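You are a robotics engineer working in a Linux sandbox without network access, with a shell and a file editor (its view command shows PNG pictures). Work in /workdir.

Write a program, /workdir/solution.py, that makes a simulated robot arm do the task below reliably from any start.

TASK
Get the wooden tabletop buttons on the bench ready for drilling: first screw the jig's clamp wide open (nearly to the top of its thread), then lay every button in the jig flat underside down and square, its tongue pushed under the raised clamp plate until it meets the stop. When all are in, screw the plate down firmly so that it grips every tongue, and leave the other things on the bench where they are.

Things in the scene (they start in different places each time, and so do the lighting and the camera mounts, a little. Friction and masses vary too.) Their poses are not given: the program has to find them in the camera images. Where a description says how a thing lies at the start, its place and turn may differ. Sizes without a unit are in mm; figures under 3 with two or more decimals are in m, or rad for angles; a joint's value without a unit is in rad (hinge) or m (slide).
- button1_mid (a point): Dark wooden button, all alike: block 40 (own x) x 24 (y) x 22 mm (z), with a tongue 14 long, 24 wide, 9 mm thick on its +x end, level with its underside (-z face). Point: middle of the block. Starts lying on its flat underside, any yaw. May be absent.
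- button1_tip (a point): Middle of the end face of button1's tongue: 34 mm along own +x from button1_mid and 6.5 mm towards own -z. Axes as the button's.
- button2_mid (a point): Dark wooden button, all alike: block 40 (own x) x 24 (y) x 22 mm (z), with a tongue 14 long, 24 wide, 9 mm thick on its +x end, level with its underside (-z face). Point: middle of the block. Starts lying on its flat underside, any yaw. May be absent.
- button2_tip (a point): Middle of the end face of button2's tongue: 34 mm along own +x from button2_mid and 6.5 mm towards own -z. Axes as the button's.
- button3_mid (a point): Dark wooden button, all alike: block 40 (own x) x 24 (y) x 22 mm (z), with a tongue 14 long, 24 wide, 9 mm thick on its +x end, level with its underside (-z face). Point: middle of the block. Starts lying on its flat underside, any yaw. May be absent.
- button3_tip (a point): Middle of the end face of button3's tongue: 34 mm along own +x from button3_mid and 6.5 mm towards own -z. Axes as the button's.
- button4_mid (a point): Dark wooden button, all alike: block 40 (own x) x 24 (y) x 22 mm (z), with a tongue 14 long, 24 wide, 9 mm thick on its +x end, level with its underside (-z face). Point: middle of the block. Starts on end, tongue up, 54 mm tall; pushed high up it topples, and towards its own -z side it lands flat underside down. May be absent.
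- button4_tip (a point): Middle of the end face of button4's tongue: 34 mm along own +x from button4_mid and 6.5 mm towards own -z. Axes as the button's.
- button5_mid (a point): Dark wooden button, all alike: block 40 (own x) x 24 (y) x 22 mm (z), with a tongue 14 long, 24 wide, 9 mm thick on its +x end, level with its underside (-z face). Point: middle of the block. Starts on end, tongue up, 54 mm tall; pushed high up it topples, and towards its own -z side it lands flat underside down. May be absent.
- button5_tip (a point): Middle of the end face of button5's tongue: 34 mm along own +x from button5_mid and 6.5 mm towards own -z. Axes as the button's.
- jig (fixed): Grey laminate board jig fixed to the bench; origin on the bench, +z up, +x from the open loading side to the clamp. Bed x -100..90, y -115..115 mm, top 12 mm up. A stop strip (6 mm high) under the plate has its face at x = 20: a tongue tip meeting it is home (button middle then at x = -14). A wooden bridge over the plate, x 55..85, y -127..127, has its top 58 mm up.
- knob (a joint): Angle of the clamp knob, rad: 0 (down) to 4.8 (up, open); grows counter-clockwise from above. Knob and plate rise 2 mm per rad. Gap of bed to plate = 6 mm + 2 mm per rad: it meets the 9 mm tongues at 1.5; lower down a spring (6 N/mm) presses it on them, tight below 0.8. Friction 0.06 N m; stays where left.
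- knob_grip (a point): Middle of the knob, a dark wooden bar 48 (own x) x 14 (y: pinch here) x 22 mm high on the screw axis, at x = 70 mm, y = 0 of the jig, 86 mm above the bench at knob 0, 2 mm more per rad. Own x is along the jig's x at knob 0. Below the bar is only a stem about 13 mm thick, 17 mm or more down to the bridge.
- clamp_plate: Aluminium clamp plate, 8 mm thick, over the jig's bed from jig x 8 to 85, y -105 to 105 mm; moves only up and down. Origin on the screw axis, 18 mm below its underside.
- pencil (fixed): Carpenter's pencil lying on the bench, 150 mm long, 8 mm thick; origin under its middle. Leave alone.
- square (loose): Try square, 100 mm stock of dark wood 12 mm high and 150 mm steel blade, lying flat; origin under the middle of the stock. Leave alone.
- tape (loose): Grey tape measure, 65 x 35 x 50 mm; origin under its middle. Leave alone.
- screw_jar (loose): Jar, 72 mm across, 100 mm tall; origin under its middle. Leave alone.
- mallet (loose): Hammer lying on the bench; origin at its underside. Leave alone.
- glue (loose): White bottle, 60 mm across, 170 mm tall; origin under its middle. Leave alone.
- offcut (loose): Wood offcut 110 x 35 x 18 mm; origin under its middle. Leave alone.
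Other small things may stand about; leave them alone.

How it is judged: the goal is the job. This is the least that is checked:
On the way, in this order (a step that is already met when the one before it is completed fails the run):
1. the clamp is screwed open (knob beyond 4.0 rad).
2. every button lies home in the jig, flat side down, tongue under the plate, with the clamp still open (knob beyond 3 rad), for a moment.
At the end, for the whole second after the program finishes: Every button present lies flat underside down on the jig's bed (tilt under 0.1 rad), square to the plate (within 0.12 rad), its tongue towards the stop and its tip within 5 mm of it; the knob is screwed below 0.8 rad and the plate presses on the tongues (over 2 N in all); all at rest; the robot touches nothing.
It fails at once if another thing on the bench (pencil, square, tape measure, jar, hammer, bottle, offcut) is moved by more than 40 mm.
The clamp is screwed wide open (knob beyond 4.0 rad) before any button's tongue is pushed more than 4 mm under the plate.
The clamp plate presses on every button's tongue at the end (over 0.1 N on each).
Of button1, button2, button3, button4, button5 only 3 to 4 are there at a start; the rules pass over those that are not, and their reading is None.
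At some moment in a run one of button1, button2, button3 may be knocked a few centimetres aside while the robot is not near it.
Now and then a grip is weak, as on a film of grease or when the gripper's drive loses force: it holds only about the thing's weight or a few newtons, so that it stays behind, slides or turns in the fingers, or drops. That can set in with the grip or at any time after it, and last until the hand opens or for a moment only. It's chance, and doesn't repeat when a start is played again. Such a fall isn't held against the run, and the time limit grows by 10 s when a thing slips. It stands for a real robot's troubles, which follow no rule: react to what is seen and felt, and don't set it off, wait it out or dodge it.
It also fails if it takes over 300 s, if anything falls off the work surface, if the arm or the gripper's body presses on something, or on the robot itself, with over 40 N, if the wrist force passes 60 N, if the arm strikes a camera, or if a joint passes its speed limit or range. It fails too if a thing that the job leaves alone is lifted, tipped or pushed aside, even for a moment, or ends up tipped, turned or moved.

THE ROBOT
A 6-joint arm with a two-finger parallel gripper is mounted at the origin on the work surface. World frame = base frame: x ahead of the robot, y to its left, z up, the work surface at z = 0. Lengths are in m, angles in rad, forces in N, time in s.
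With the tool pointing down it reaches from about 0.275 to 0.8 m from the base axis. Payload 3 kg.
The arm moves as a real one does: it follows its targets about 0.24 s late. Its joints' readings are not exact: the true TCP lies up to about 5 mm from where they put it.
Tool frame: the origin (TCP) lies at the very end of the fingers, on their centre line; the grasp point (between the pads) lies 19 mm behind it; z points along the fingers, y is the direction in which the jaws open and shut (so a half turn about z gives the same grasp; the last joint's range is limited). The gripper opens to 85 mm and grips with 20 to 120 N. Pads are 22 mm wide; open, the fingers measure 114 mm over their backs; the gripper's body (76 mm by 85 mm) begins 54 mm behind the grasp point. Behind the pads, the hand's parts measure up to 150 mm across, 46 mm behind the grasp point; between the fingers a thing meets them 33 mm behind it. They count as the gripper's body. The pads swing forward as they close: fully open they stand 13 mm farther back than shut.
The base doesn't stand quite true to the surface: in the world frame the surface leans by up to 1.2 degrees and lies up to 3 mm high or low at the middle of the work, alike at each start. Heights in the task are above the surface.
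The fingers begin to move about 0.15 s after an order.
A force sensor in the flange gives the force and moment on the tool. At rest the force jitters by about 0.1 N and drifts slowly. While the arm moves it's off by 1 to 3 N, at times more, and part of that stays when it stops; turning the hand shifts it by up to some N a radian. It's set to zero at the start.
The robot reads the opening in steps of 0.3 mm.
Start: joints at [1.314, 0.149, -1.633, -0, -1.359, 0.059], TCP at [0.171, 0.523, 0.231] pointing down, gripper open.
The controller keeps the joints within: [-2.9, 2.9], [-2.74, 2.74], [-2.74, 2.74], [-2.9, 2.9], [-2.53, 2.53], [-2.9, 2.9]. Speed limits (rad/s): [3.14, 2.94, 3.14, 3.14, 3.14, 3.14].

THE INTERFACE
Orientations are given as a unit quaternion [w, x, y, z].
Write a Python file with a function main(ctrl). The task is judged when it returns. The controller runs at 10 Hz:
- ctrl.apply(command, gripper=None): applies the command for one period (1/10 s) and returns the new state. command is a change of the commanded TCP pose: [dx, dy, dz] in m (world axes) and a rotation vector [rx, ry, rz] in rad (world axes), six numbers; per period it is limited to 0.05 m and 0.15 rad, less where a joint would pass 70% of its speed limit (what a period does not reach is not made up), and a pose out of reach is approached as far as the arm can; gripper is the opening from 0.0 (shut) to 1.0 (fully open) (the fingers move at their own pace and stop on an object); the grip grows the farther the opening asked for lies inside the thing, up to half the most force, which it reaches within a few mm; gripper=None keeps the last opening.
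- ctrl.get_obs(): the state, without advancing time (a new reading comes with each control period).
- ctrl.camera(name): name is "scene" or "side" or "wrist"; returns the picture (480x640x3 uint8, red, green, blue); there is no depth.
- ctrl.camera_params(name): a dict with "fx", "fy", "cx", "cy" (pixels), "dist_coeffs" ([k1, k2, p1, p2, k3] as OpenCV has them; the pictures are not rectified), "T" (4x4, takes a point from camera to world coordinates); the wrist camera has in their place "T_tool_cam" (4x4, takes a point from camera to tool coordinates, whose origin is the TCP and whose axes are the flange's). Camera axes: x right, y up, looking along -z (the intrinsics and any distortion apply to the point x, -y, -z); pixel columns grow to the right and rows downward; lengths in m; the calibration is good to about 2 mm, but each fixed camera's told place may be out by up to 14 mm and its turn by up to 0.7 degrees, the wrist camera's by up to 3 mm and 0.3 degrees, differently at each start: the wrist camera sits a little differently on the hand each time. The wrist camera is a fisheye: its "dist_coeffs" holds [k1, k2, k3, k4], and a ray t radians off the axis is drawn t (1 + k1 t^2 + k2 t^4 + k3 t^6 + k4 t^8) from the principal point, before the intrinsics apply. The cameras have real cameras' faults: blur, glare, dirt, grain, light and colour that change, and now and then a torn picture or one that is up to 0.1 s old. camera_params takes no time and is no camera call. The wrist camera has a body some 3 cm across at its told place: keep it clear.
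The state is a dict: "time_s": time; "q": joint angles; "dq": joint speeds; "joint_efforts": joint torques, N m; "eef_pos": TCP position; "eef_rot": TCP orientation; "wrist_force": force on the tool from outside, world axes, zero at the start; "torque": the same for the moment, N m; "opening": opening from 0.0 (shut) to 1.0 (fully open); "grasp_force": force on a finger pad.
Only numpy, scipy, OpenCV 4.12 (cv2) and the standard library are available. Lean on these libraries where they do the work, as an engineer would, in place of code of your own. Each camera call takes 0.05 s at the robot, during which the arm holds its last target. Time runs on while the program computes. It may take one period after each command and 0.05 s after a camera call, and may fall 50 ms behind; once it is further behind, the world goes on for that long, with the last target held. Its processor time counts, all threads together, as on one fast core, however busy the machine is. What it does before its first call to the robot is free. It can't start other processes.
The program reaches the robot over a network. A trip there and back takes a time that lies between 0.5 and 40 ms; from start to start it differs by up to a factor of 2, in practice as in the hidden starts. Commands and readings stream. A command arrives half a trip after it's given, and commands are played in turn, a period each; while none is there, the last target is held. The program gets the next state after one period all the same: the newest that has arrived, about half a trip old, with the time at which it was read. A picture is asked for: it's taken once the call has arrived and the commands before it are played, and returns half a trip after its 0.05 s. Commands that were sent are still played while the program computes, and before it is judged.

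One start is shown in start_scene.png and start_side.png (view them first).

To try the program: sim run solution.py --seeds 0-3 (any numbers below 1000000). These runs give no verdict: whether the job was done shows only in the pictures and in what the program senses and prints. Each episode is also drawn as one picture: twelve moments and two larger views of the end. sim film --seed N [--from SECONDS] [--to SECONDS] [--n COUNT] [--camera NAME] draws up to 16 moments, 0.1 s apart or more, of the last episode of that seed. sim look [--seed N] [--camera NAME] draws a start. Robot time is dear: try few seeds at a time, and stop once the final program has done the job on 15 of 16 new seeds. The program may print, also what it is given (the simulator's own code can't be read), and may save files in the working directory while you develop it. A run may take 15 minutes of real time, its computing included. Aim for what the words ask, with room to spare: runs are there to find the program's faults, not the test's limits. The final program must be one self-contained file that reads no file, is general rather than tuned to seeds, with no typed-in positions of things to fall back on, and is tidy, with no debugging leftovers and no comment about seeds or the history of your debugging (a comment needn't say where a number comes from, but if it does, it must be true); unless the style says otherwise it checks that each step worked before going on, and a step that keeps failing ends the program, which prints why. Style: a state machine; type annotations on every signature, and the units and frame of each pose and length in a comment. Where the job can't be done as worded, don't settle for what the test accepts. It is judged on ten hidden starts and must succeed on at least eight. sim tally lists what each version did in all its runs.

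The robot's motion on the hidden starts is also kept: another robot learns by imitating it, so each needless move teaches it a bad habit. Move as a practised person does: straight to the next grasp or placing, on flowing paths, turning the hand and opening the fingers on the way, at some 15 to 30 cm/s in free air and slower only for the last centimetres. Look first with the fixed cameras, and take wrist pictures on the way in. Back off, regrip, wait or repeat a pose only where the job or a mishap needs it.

```bash
cd /workdir; ls -la; sim --help; sim run --help; nproc; python3 --version
```

View /workdir/start_scene.png

View /workdir/start_side.png

```text
total 748
drwxr-xr-x  3 agent agent   4096 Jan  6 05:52 .
drwxr-xr-x 23 root  root    4096 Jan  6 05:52 ..
drwxr-xr-x  2 agent agent   4096 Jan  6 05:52 pics
-rw-r--r--  1 agent agent 374762 Jan  1  1970 start_scene.png
-rw-r--r--  1 agent agent 373558 Jan  1  1970 start_side.png
usage: sim [-h] {run,look,film,tally} ...

positional arguments:
  {run,look,film,tally}

options:
  -h, --help            show this help message and exit
usage: sim run [-h] [--seeds SEEDS] [--film] program

positional arguments:
  program

options:
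  -h, --help     show this help message and exit
  --seeds SEEDS
  --film
4
Python 3.13.15
```

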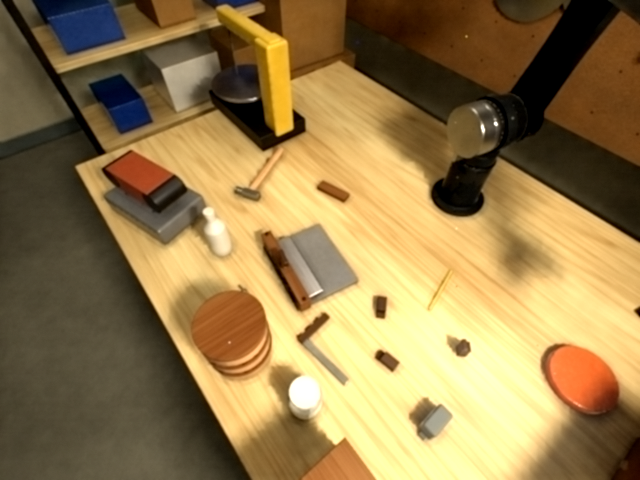

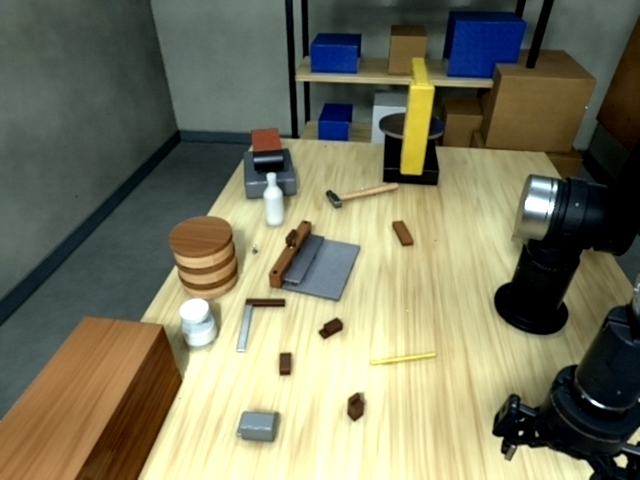

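```bash
cd /workdir; sim look --help; sim film --help; mkdir -p d; cat > cap.py <<'E'
import numpy as np, pickle, time
def main(ctrl):
    o=ctrl.get_obs()
    d={'obs':o}
    for c in ['scene','side','wrist']:
        d[c]=[ctrl.camera(c) for _ in range(3)]
        d[c+'_p']=ctrl.camera_params(c)
    print(o); 
    for c in ['scene','side','wrist']: print(c,d[c+'_p'])
    pickle.dump(d,open('/workdir/d/cap_%d.pkl'%(int(abs(d['scene_p']['T'][0][3])*1e6)),'wb'))
E
time sim run cap.py --seeds 0-1; ls d pics; sim tally
```

```text
usage: sim look [-h] [--seed SEED] [--camera CAMERA]

options:
  -h, --help       show this help message and exit
  --seed SEED
  --camera CAMERA
usage: sim film [-h] [--seed SEED] [--from START] [--to STOP] [--n N]
                [--camera CAMERA]

options:
  -h, --help       show this help message and exit
  --seed SEED
  --from START
  --to STOP
  --n N
  --camera CAMERA
seed 0: ran (1.82 s)
  peaks (forces smoothed over 0.04 s; joint_speed as a share of its limit): {'wrist_N': 0.02, 'joint_speed': 0.0}
  printed:
    {'time_s': 0.0, 'q': array([ 1.31387221e+00,  1.49585550e-01, -1.63348601e+00,  9.13936593e-05,
           -1.35950131e+00,  5.88200189e-02]), 'dq': array([ 0.00144682, -0.0008097 , -0.00325451, -0.00139107, -0.00281764,
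           -0.00013549]), 'joint_efforts': array([-5.81082504e-02, -2.50902720e+01,  2.01774771e+01, -7.04148016e-01,
            4.36894162e-03,  5.61823212e-03]), 'eef_pos': array([0.17073063, 0.5225954 , 0.23078931]), 'eef_rot': array([ 2.76026276e-04,  8.09488065e-01,  5.87136126e-01, -4.07439643e-04]), 'wrist_force': array([0., 0., 0.]), 'torque': array([-6.48217884e-05, -9.12063272e-04,  5.51716558e-04]), 'grasp_force': 0.0, 'opening': 1.0002927400468384}
    scene {'fx': 349.69333333333327, 'fy': 349.48, 'cx': 320.84666666666664, 'cy': 244.40666666666667, 'dist_coeffs': array([0., 0., 0., 0., 0.]), 'T': array([[-0.78343832, -0.50262533,  0.36550265,  0.87692428],
           [ 0.62135685, -0.64470597,  0.44527506,  0.3537411 ],
           [ 0.01183521,  0.57595312,  0.81739705,  0.86684479],
           [ 0.        ,  0.        ,  0.        ,  1.        ]])}
    side {'fx': 422.91999999999996, 'fy': 422.91999999999996, 'cx': 319.5, 'cy': 239.5, 'dist_coeffs': array([-0.05,  0.06,  0.  ,  0.  ,  0.  ]), 'T': array([[-0.98663865,  0.11703474, -0.11334479,  0.41251405],
           [-0.16094938, -0.59217334,  0.78957332,  0.81266642],
           [ 0.02528775,  0.79726633,  0.60309778,  0.75844698],
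           [ 0.        ,  0.        ,  0.        ,  1.        ]])}
    wrist {'fx': 172.96666666666664, 'fy': 172.96666666666664, 'cx': 319.5, 'cy': 239.5, 'dist_coeffs': array([ 0.1158, -0.0274,  0.    ,  0.    ]), 'T_tool_cam': array([[-2.19753342e-04,  9.58658220e-01,  2.84559957e-01,
             7.15669035e-02],
           [ 9.99999118e-01,  5.83395470e-04, -1.19315352e-03,
            -1.37624519e-02],
           [-1.30983742e-03,  2.84559444e-01, -9.58657502e-01,
            -1.43794304e-01],
           [ 0.00000000e+00,  0.00000000e+00,  0.00000000e+00,
             1.00000000e+00]])}
seed 1: ran (1.85 s)
  peaks (forces smoothed over 0.04 s; joint_speed as a share of its limit): {'wrist_N': 0.02, 'joint_speed': 0.0}
  printed:
    {'time_s': 0.0, 'q': array([ 1.31390948e+00,  1.49619707e-01, -1.63353798e+00,  5.42940025e-05,
           -1.35949078e+00,  5.89186039e-02]), 'dq': array([-0.0006199 ,  0.0006472 , -0.00281371, -0.00027161,  0.00293339,
            0.00247224]), 'joint_efforts': array([-5.50663545e-02, -2.51086663e+01,  2.01844197e+01, -7.02064837e-01,
            1.98697664e-02,  1.30700453e-02]), 'eef_pos': array([0.17071722, 0.52257937, 0.23074679]), 'eef_rot': array([ 3.14040955e-04,  8.09503760e-01,  5.87114454e-01, -4.25169037e-04]), 'wrist_force': array([0., 0., 0.]), 'torque': array([0.01057133, 0.00704715, 0.00398339]), 'grasp_force': 0.0, 'opening': 1.0002927400468384}
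    scene {'fx': 349.69333333333327, 'fy': 349.48, 'cx': 320.84666666666664, 'cy': 244.40666666666667, 'dist_coeffs': array([0., 0., 0., 0., 0.]), 'T': array([[-0.76030549, -0.53004601,  0.37548208,  0.88303575],
           [ 0.64955146, -0.62421968,  0.43408834,  0.3343723 ],
           [ 0.00429651,  0.57393468,  0.81888981,  0.82091131],
           [ 0.        ,  0.        ,  0.        ,  1.        ]])}
    side {'fx': 422.91999999999996, 'fy': 422.91999999999996, 'cx': 319.5, 'cy': 239.5, 'dist_coeffs': array([-0.05,  0.06,  0.  ,  0.  ,  0.  ]), 'T': array([[-0.99166008,  0.06949482, -0.1085392 ,  0.41235158],
           [-0.12845039, -0.60171247,  0.78831631,  0.82626105],
           [-0.01052549,  0.79568371,  0.60562088,  0.77374135],
           [ 0.        ,  0.        ,  0.        ,  1.        ]])}
    wrist {'fx': 172.96666666666664, 'fy': 172.96666666666664, 'cx': 319.5, 'cy': 239.5, 'dist_coeffs': array([ 0.1158, -0.0274,  0.    ,  0.    ]), 'T_tool_cam': array([[-2.19753342e-04,  9.58658220e-01,  2.84559957e-01,
             7.15666292e-02],
           [ 9.99999118e-01,  5.83395470e-04, -1.19315352e-03,
            -1.37589560e-02],
           [-1.30983742e-03,  2.84559444e-01, -9.58657502e-01,
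            -1.43796479e-01],
           [ 0.00000000e+00,  0.00000000e+00,  0.00000000e+00,
             1.00000000e+00]])}
2 run
d:
cap_876924.pkl
cap_883035.pkl

pics:
version 1, cap.py: 2 runs, on seeds 0-1; peak wrist force 0 N, highest fall 0 mm, largest shift of a thing to be left alone 0 mm
The program as it stands hasn't run.

real	0m12.702s
user	0m0.038s
sys	0m0.015s
```

```bash
cd /workdir; mv d/cap_876924.pkl d/s0.pkl; mv d/cap_883035.pkl d/s1.pkl; cat > cap.py <<'E'
import numpy as np, pickle, time
def main(ctrl):
    o=ctrl.get_obs()
    d={'obs':o}
    for c in ['scene','side','wrist']:
        d[c]=[ctrl.camera(c) for _ in range(2)]
        d[c+'_p']=ctrl.camera_params(c)
    n='cap_%d.pkl'%(int(abs(d['scene_p']['T'][0][3])*1e6))
    print(n)
    pickle.dump(d,open('/workdir/d/'+n,'wb'))
E
sim run cap.py --seeds 2-11 > o.txt; python3 - <<'E'
import re,os
for s,n in re.findall(r'seed (\d+): ran.*?(cap_\d+.pkl)',open('o.txt').read(),re.S): os.rename('d/'+n,'d/s%s.pkl'%s)
import pickle,cv2,numpy as np
D=[pickle.load(open('d/s%d.pkl'%i,'rb')) for i in range(12)]
for c in ['scene','side']:
  for k in range(2):
    im=np.vstack([np.hstack([D[k*6+r*3+j][c][0] for j in range(3)]) for r in range(2)])
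    cv2.imwrite('pics/%s%d.png'%(c,k),im[...,::-1])
cv2.imwrite('pics/w.png',np.hstack([D[0]['wrist'][0],D[1]['wrist'][0]])[...,::-1])
E
ls d pics; tail -3 o.txt
```

View /workdir/pics/scene0.png

View /workdir/pics/scene1.png

View /workdir/pics/side0.png

View /workdir/pics/side1.png

View /workdir/pics/w.png

```text
d:
s0.pkl
s1.pkl
s10.pkl
s11.pkl
s2.pkl
s3.pkl
s4.pkl
s5.pkl
s6.pkl
s7.pkl
s8.pkl
s9.pkl

pics:
scene0.png
scene1.png
side0.png
side1.png
w.png
  printed:
    cap_870136.pkl
10 run
```

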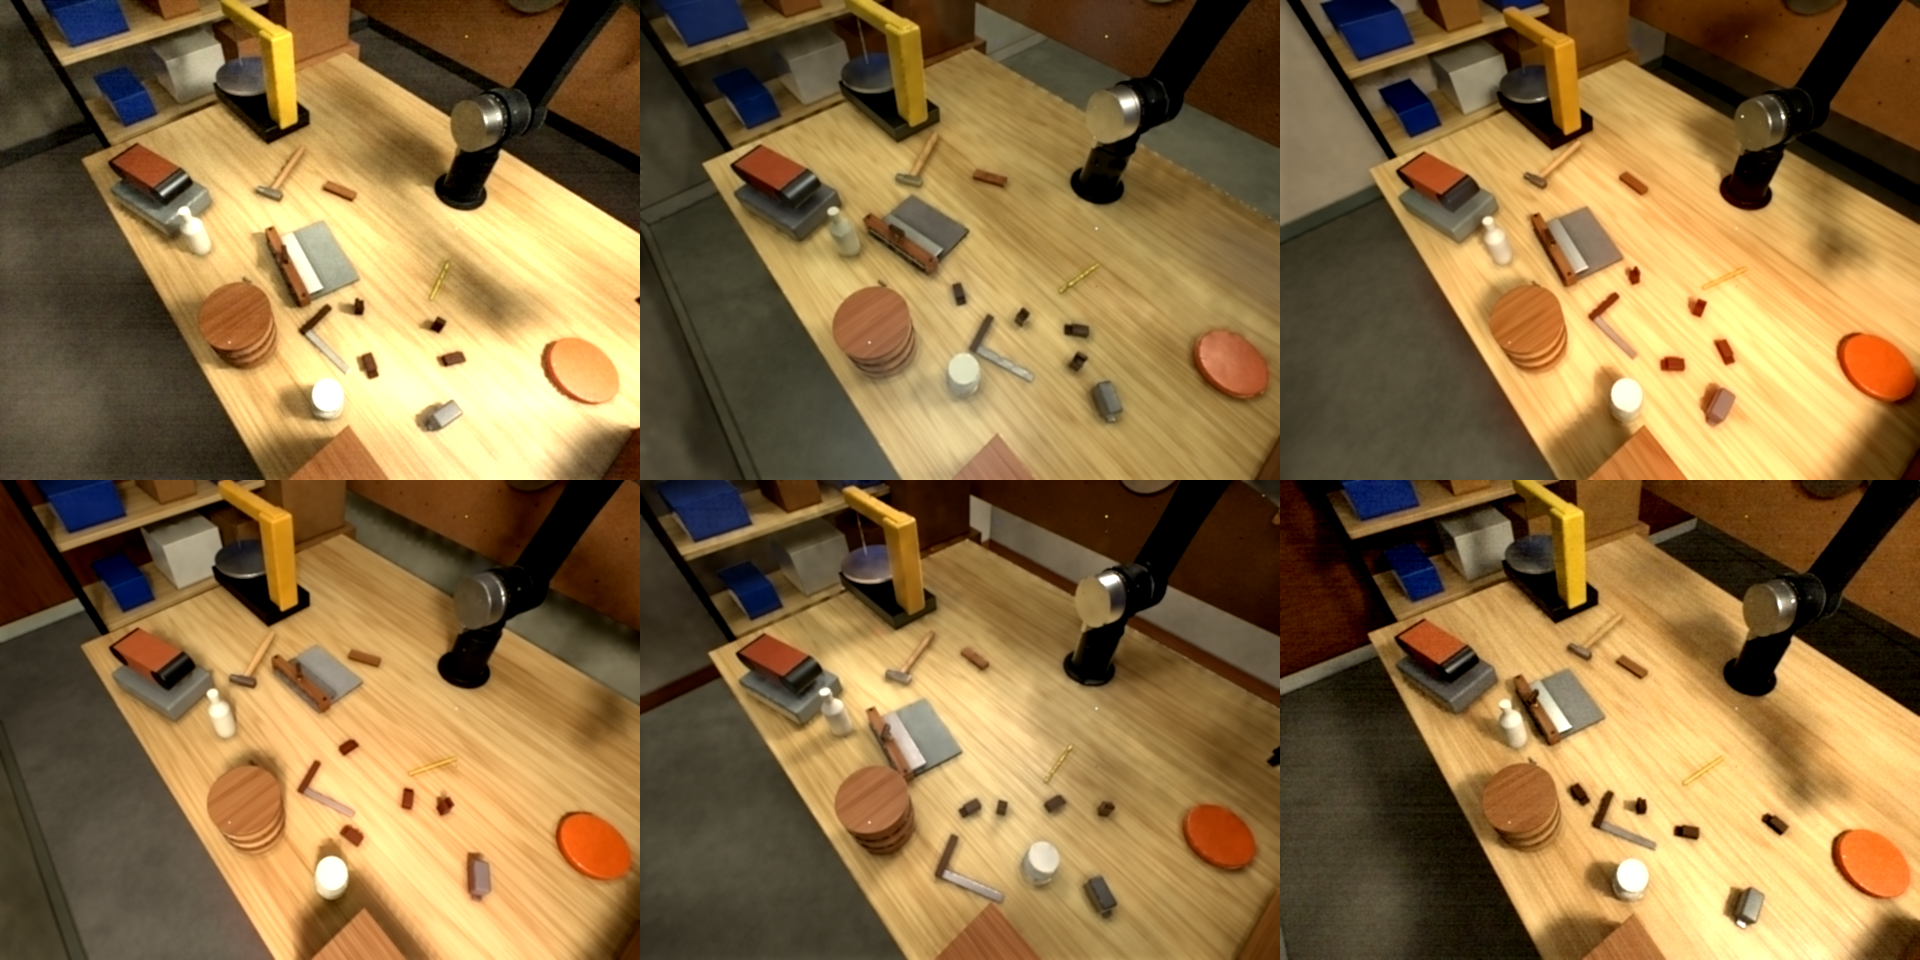

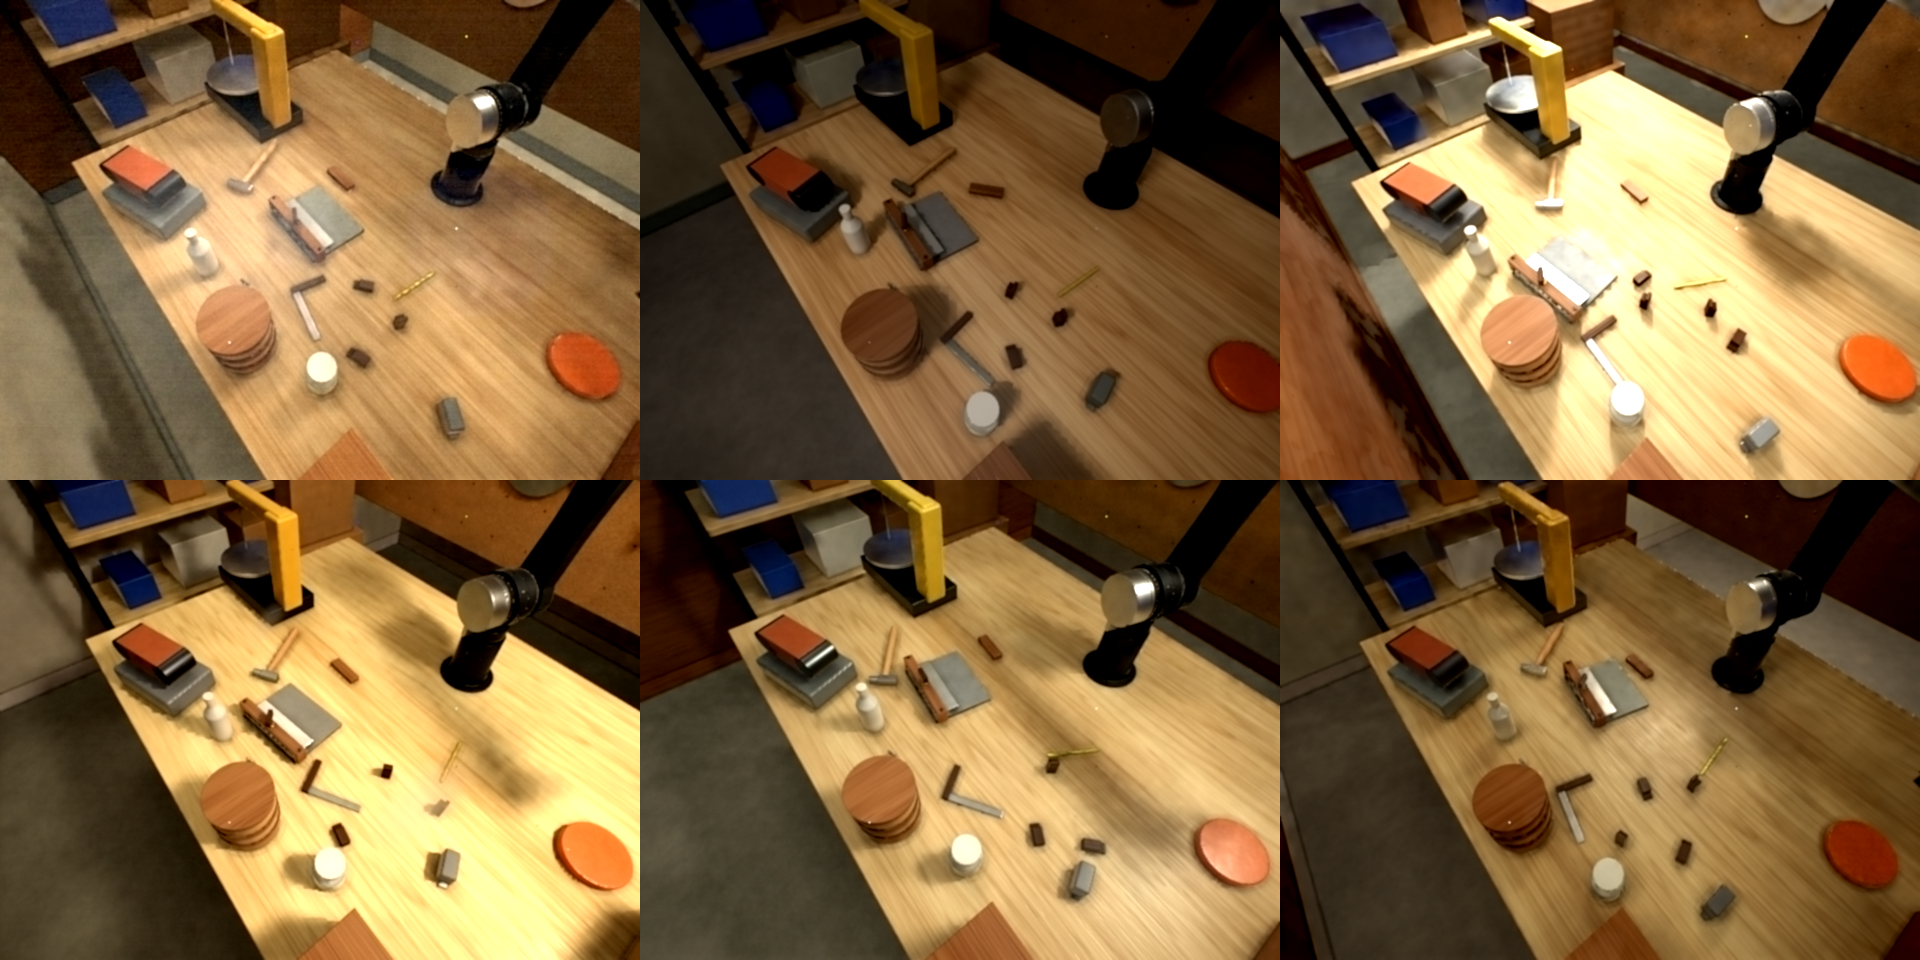

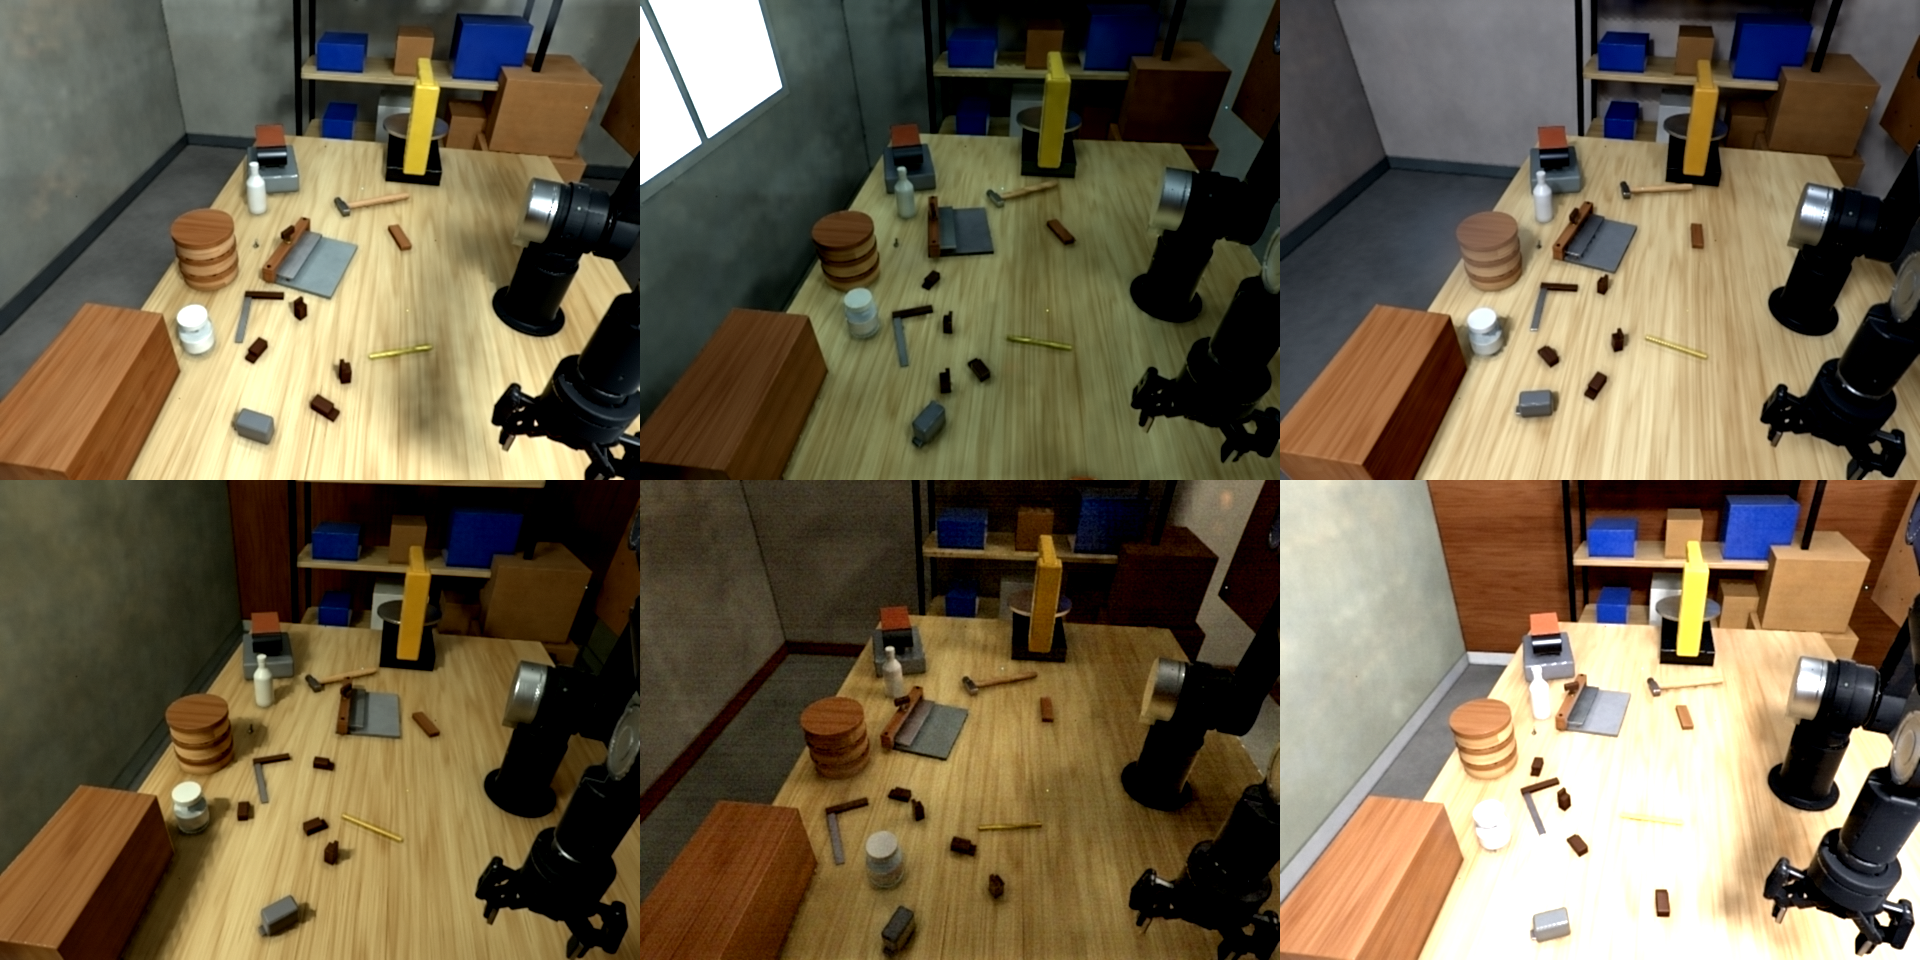

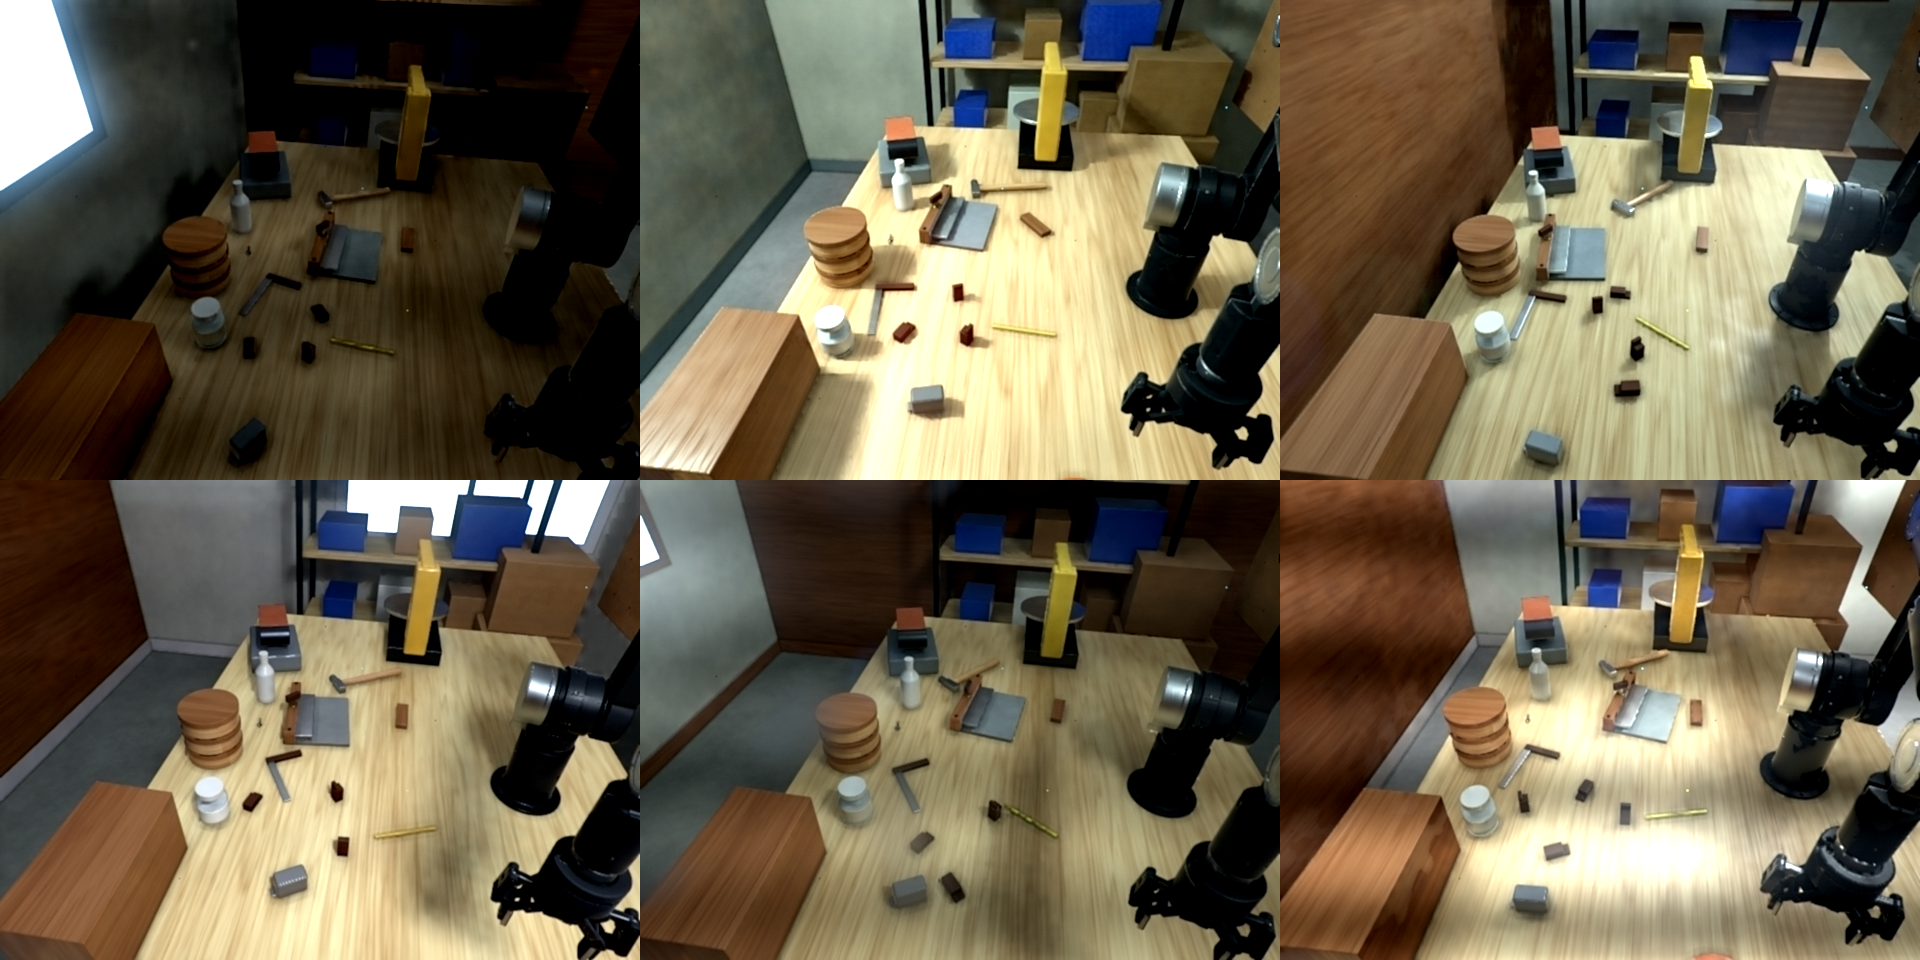

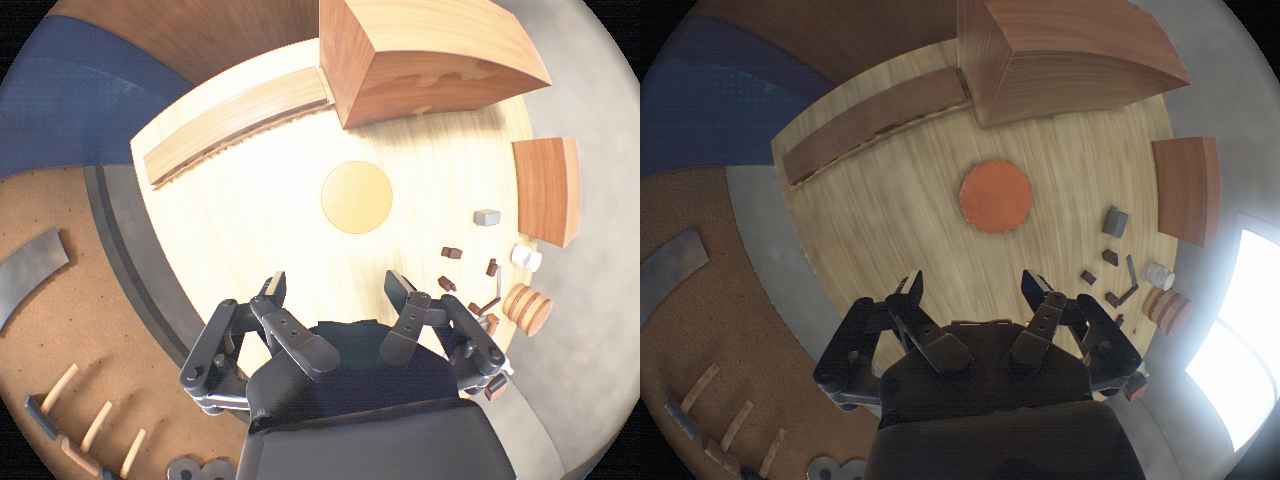

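```bash
cd /workdir; cat > t1.py <<'E'
import pickle,cv2,numpy as np
D=[pickle.load(open('d/s%d.pkl'%i,'rb')) for i in range(12)]
def proj(p,P):
    T=np.linalg.inv(p['T']); c=(P@T[:3,:3].T+T[:3,3])*[1,-1,-1]
    x=c[:,:2]/c[:,2:]; r=(x**2).sum(1)[:,None];k=p['dist_coeffs']
    return x*(1+k[0]*r+k[1]*r*r)*[p['fx'],p['fy']]+[p['cx'],p['cy']]
X,Y=np.meshgrid(np.arange(.15,.9,.0025),np.arange(.55,-.55,-.0025))
P=np.stack([X.ravel(),Y.ravel(),0*X.ravel()+.01],1)
o=[]
for d in D:
    ims=[]
    for c in['scene','side']:
        uv=proj(d[c+'_p'],P).reshape(*X.shape,2).astype('f4')
        im=cv2.remap(d[c][0],uv,None,cv2.INTER_CUBIC).astype('f4'); ims.append(im/np.median(im)*170)
    im=np.clip((ims[0]+ims[1])/2,0,255).astype('u1')
    im[20::40,::4]=(0,0,255); im[::4,20::40]=(0,0,255); im[220,::2]=(255,0,0)
    o.append(im)
cv2.imwrite('pics/a.png',np.vstack([np.hstack(o[:6]),np.hstack(o[6:])])[...,::-1])
o=[]
for d,(u,v),(a,b) in zip([D[0],D[1],D[8]],[(310,265),(275,235),(285,275)],[(310,260),(320,230),(290,250)]):
    o.append(np.vstack([cv2.resize(d[c][0][y-55:y+55,x-65:x+65],None,fx=4,fy=4,interpolation=cv2.INTER_CUBIC) for c,x,y in[('scene',u,v),('side',a,b)]]))
cv2.imwrite('pics/b.png',np.hstack(o)[...,::-1])
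E
python3 t1.py
```

View /workdir/pics/a.png

View /workdir/pics/b.png

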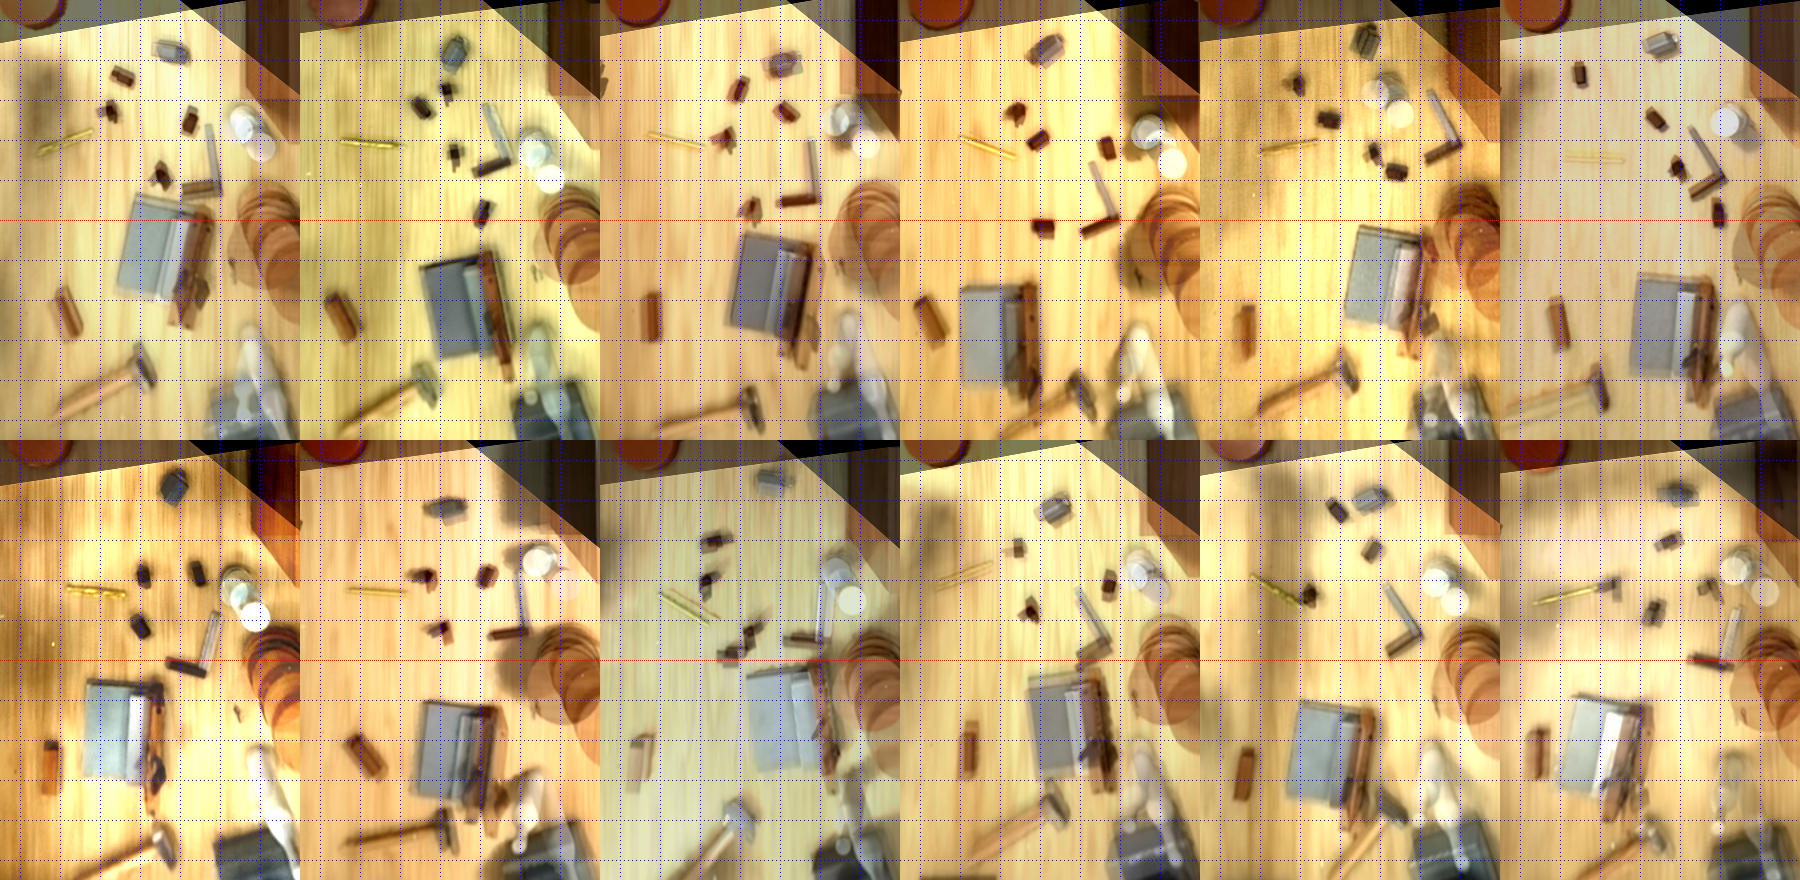

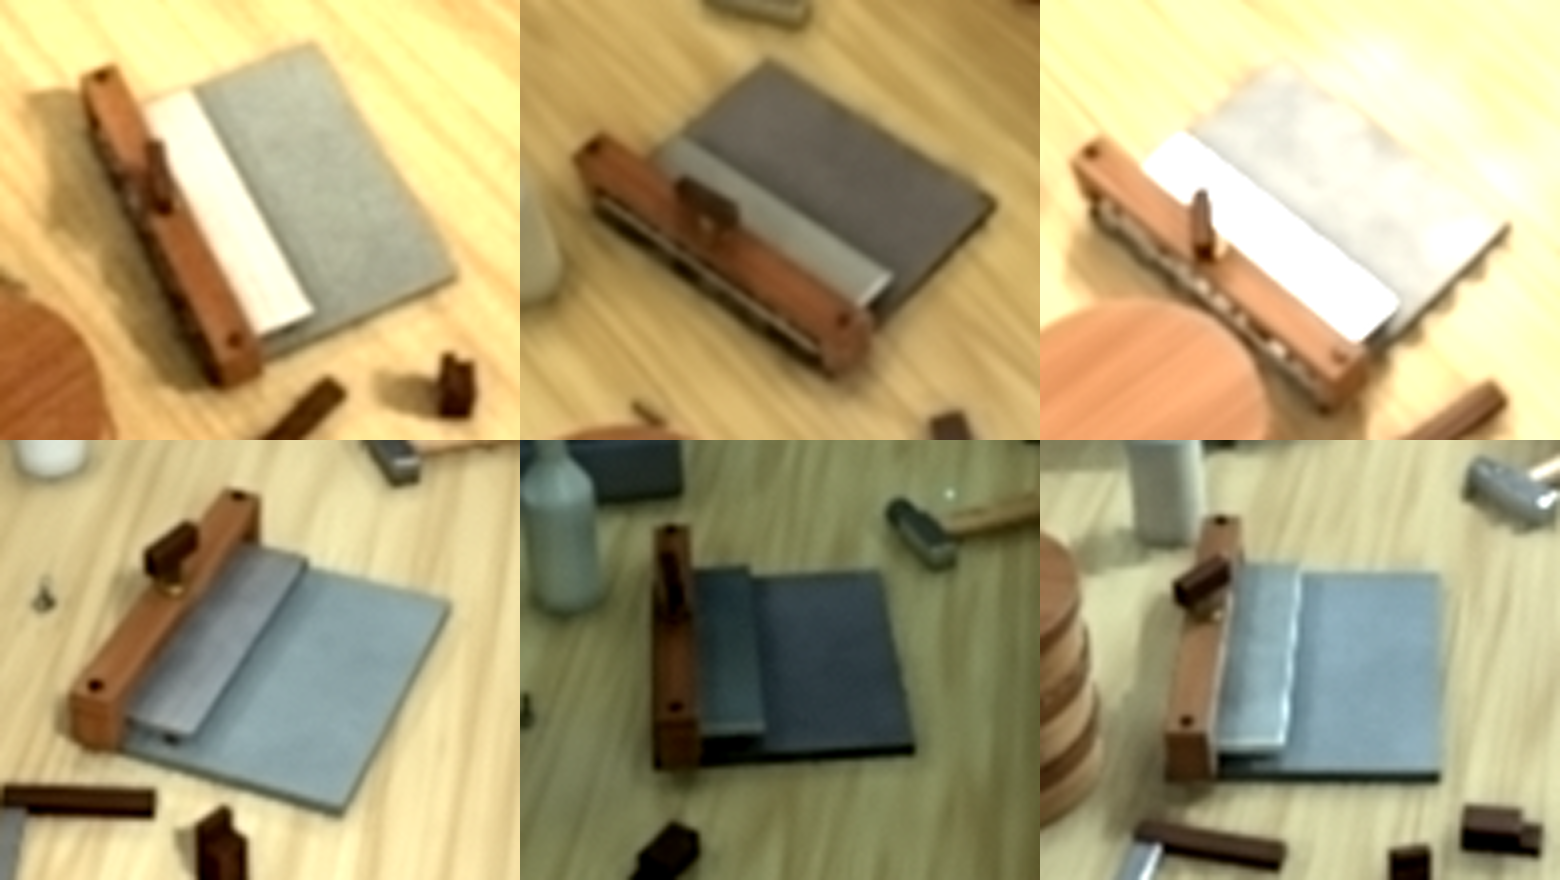

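```bash
cd /workdir; cat > base.py <<'E'
from __future__ import annotations
import cv2, numpy as np
from dataclasses import dataclass
from scipy.spatial.transform import Rotation
from scipy.optimize import least_squares
cv2.setNumThreads(1)
def rot_z(a):
    c,s=np.cos(a),np.sin(a); return np.array([[c,-s,0],[s,c,0],[0,0,1.]])
class View:
    def __init__(s,image,p,T,fisheye):
        s.K=np.array([[p['fx'],0,p['cx']],[0,p['fy'],p['cy']],[0,0,1.]]); s.dist=np.array(p['dist_coeffs'],float); s.fisheye=fisheye
        s.image=(image if fisheye else cv2.undistort(image,s.K,s.dist)).astype('f4')
        s.R=T[:3,:3]*[1,-1,-1]; s.eye=T[:3,3].copy()
    def project(s,P):
        c=(P.reshape(-1,3)-s.eye)@s.R; x=c[:,:2]/np.maximum(c[:,2:],1e-3)
        uv=cv2.fisheye.distortPoints(x[None],s.K,s.dist)[0] if s.fisheye else x*np.diag(s.K)[:2]+s.K[:2,2]
        return uv.reshape(*P.shape[:-1],2)
    def sample(s,uv): return cv2.remap(s.image,uv.astype('f4'),None,cv2.INTER_LINEAR,borderMode=cv2.BORDER_REPLICATE)
def grid(x0,x1,y0,y1,step,z):
    X,Y=np.meshgrid(np.arange(x0,x1,step),np.arange(y0,y1,step)); return np.stack([X,Y,0*X+z],-1)
def find_jig(views):
    st=.006
    g=grid(.1,.95,-.6,.6,st,0)
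    def feat(z,a,b):
        o=0
        for v in views:
            L=np.log(v.sample(v.project(g+[0,0,z]))+8); f=L[...,a]-L[...,b]; o=o+f
        return o.astype('f4')
    blue,red=feat(.012,2,0),feat(.058,0,1)
    t=grid(-.168,.169,-.168,.169,st,0); best=(-9,)
    for yaw in np.arange(-np.pi,np.pi,.1):
        l=t@rot_z(yaw); x,y=l[...,0],abs(l[...,1])
        def tm(i,o):
            o=o&~i; return (i/i.sum()-o/o.sum()).astype('f4')
        a=tm((x>-.1)&(x<.03)&(y<.115),(x>-.12)&(x<.03)&(y<.135)); b=tm((abs(x-.07)<.015)&(y<.127),(abs(x-.07)<.035)&(y<.145))
        sc=cv2.matchTemplate(blue,a,cv2.TM_CCOEFF_NORMED)+cv2.matchTemplate(red,b,cv2.TM_CCOEFF_NORMED)
        _,m,_,(u,v)=cv2.minMaxLoc(sc)
        if m>best[0]: best=(m,*g[v+len(t)//2,u+len(t)//2],yaw)
    return np.array(best[1:]),best[0]
def box(x0,x1,y0,y1,z0,z1): return np.array([[x0,y0,z0],[x1,y1,z1]])/1000
CORN=np.array([[i>>2&1,i>>1&1,i&1] for i in range(8)])
EDG=[(i,i|b) for i in range(8) for b in(1,2,4) if not i&b]
def draw(im,v,boxes,pose,sc=1,col=(0,255,0),off=(0,0)):
    for b in boxes:
        c=(b[0]+CORN*(b[1]-b[0]))@rot_z(pose[3]).T+pose[:3]
        for i,j in EDG:
            uv=(v.project(np.linspace(c[i],c[j],10))-off+.5)*sc-.5
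            cv2.polylines(im,[(uv*16).astype('i4')],False,col,1,cv2.LINE_AA,4)
JIG=[box(-100,90,-115,115,0,12),box(55,85,-127,127,44,58)]
E
cat > t2.py <<'E'
from base import *
import pickle,time
o=[]
for i in range(12):
    d=pickle.load(open('d/s%d.pkl'%i,'rb'))
    V=[View(d[c][0],d[c+'_p'],d[c+'_p']['T'],False) for c in('scene','side')]
    t=time.time();p,s=find_jig(V);print(i,p.round(3),s,time.time()-t)
E
python3 t2.py
cat base.py > e1.py; cat >> e1.py <<'E'
import pickle
def main(ctrl):
    o=ctrl.get_obs(); log=[]; shots=[]
    P={c:ctrl.camera_params(c) for c in('scene','side','wrist')}
    V=[View(ctrl.camera(c),P[c],P[c]['T'],False) for c in('scene','side')]
    j,_=find_jig(V)
    cur=np.r_[o['eef_pos'],o['q'][0]-o['q'][5]]
    def go(g,T):
        nonlocal cur
        g=np.array(g);n=int(T*10);a=cur.copy()
        for k in range(1,n+8):
            s=.5-.5*np.cos(np.pi*min(1,k/n)); nx=a+(g-a)*s; d=nx-cur; cur=nx
            o=ctrl.apply([*d[:3],0,0,d[3]],0.6); log.append((cur,o))
        shots.append((ctrl.camera('wrist'),ctrl.get_obs()))
    go([.42,.3,.13,0.3],2); go([.45,.12,.13,0],1.5)
    def J(x,y,z,a): return np.r_[j[:3]+rot_z(j[3])@[x,y,z],j[3]+a]
    go(J(-.05,0,.14,0),2);go(J(.04,0,.14,0),1);go(J(.07,0,.14,-1.2),2);go(J(.0,0,.14,-2.4),2);go(J(.0,0,.14,1.5),5);go(J(-.05,.03,.08,0),2)
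    pickle.dump(dict(P=P,log=log,shots=shots,j=j),open('/workdir/d/e1_%d.pkl'%(P['scene']['T'][0][3]*1e6),'wb'))
E
sim run e1.py --seeds 0-2; ls d pics .
```

```text
0 [ 0.562 -0.072  0.    -0.242] 0.5472819209098816 0.11328506469726562
1 [ 0.568 -0.216  0.     0.158] 0.6993383169174194 0.09608149528503418
2 [ 0.58  -0.168  0.    -0.142] 0.6388776302337646 0.09615898132324219
3 [ 0.406 -0.282  0.     0.058] 0.585412859916687 0.1007547378540039
4 [ 0.622 -0.156  0.    -0.142] 0.5134717226028442 0.09602665901184082
5 [ 0.556 -0.27   0.     3.058] 0.5146335363388062 0.09856033325195312
6 [ 0.46  -0.168  0.    -0.042] 0.643225908279419 0.11112666130065918
7 [ 0.538 -0.234  0.    -0.142] 0.5986951589584351 0.0996396541595459
8 [ 0.592 -0.144  0.    -3.042] 0.5546507239341736 0.09810972213745117
9 [ 0.58  -0.168  0.     0.158] 0.5522018074989319 0.09702301025390625
10 [ 0.478 -0.24   0.    -0.142] 0.638228178024292 0.10170602798461914
11 [ 0.346 -0.216  0.     3.058] 0.5283883810043335 0.10642719268798828
seed 0: ran (25.01 s)
  peaks (forces smoothed over 0.04 s; joint_speed as a share of its limit): {'wrist_N': 0.56, 'joint_speed': 0.38}
seed 1: ran (25.04 s)
  peaks (forces smoothed over 0.04 s; joint_speed as a share of its limit): {'wrist_N': 0.57, 'joint_speed': 0.38}
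seed 2: ran (25.03 s)
  peaks (forces smoothed over 0.04 s; joint_speed as a share of its limit): {'wrist_N': 0.57, 'joint_speed': 0.38}
seed 0 drawn, picture: /workdir/pics/film_15_0.png
seed 1 drawn, picture: /workdir/pics/film_15_1.png
seed 2 drawn, picture: /workdir/pics/film_15_2.png
3 run
.:
base.py
cap.py
d
e1.py
o.txt
pics
start_scene.png
start_side.png
t1.py
t2.py

d:
e1_876924.pkl
e1_883035.pkl
e1_893599.pkl
s0.pkl
s1.pkl
s10.pkl
s11.pkl
s2.pkl
s3.pkl
s4.pkl
s5.pkl
s6.pkl
s7.pkl
s8.pkl
s9.pkl

pics:
a.png
b.png
film_15_0.png
film_15_1.png
film_15_2.png
scene0.png
scene1.png
side0.png
side1.png
w.png
```

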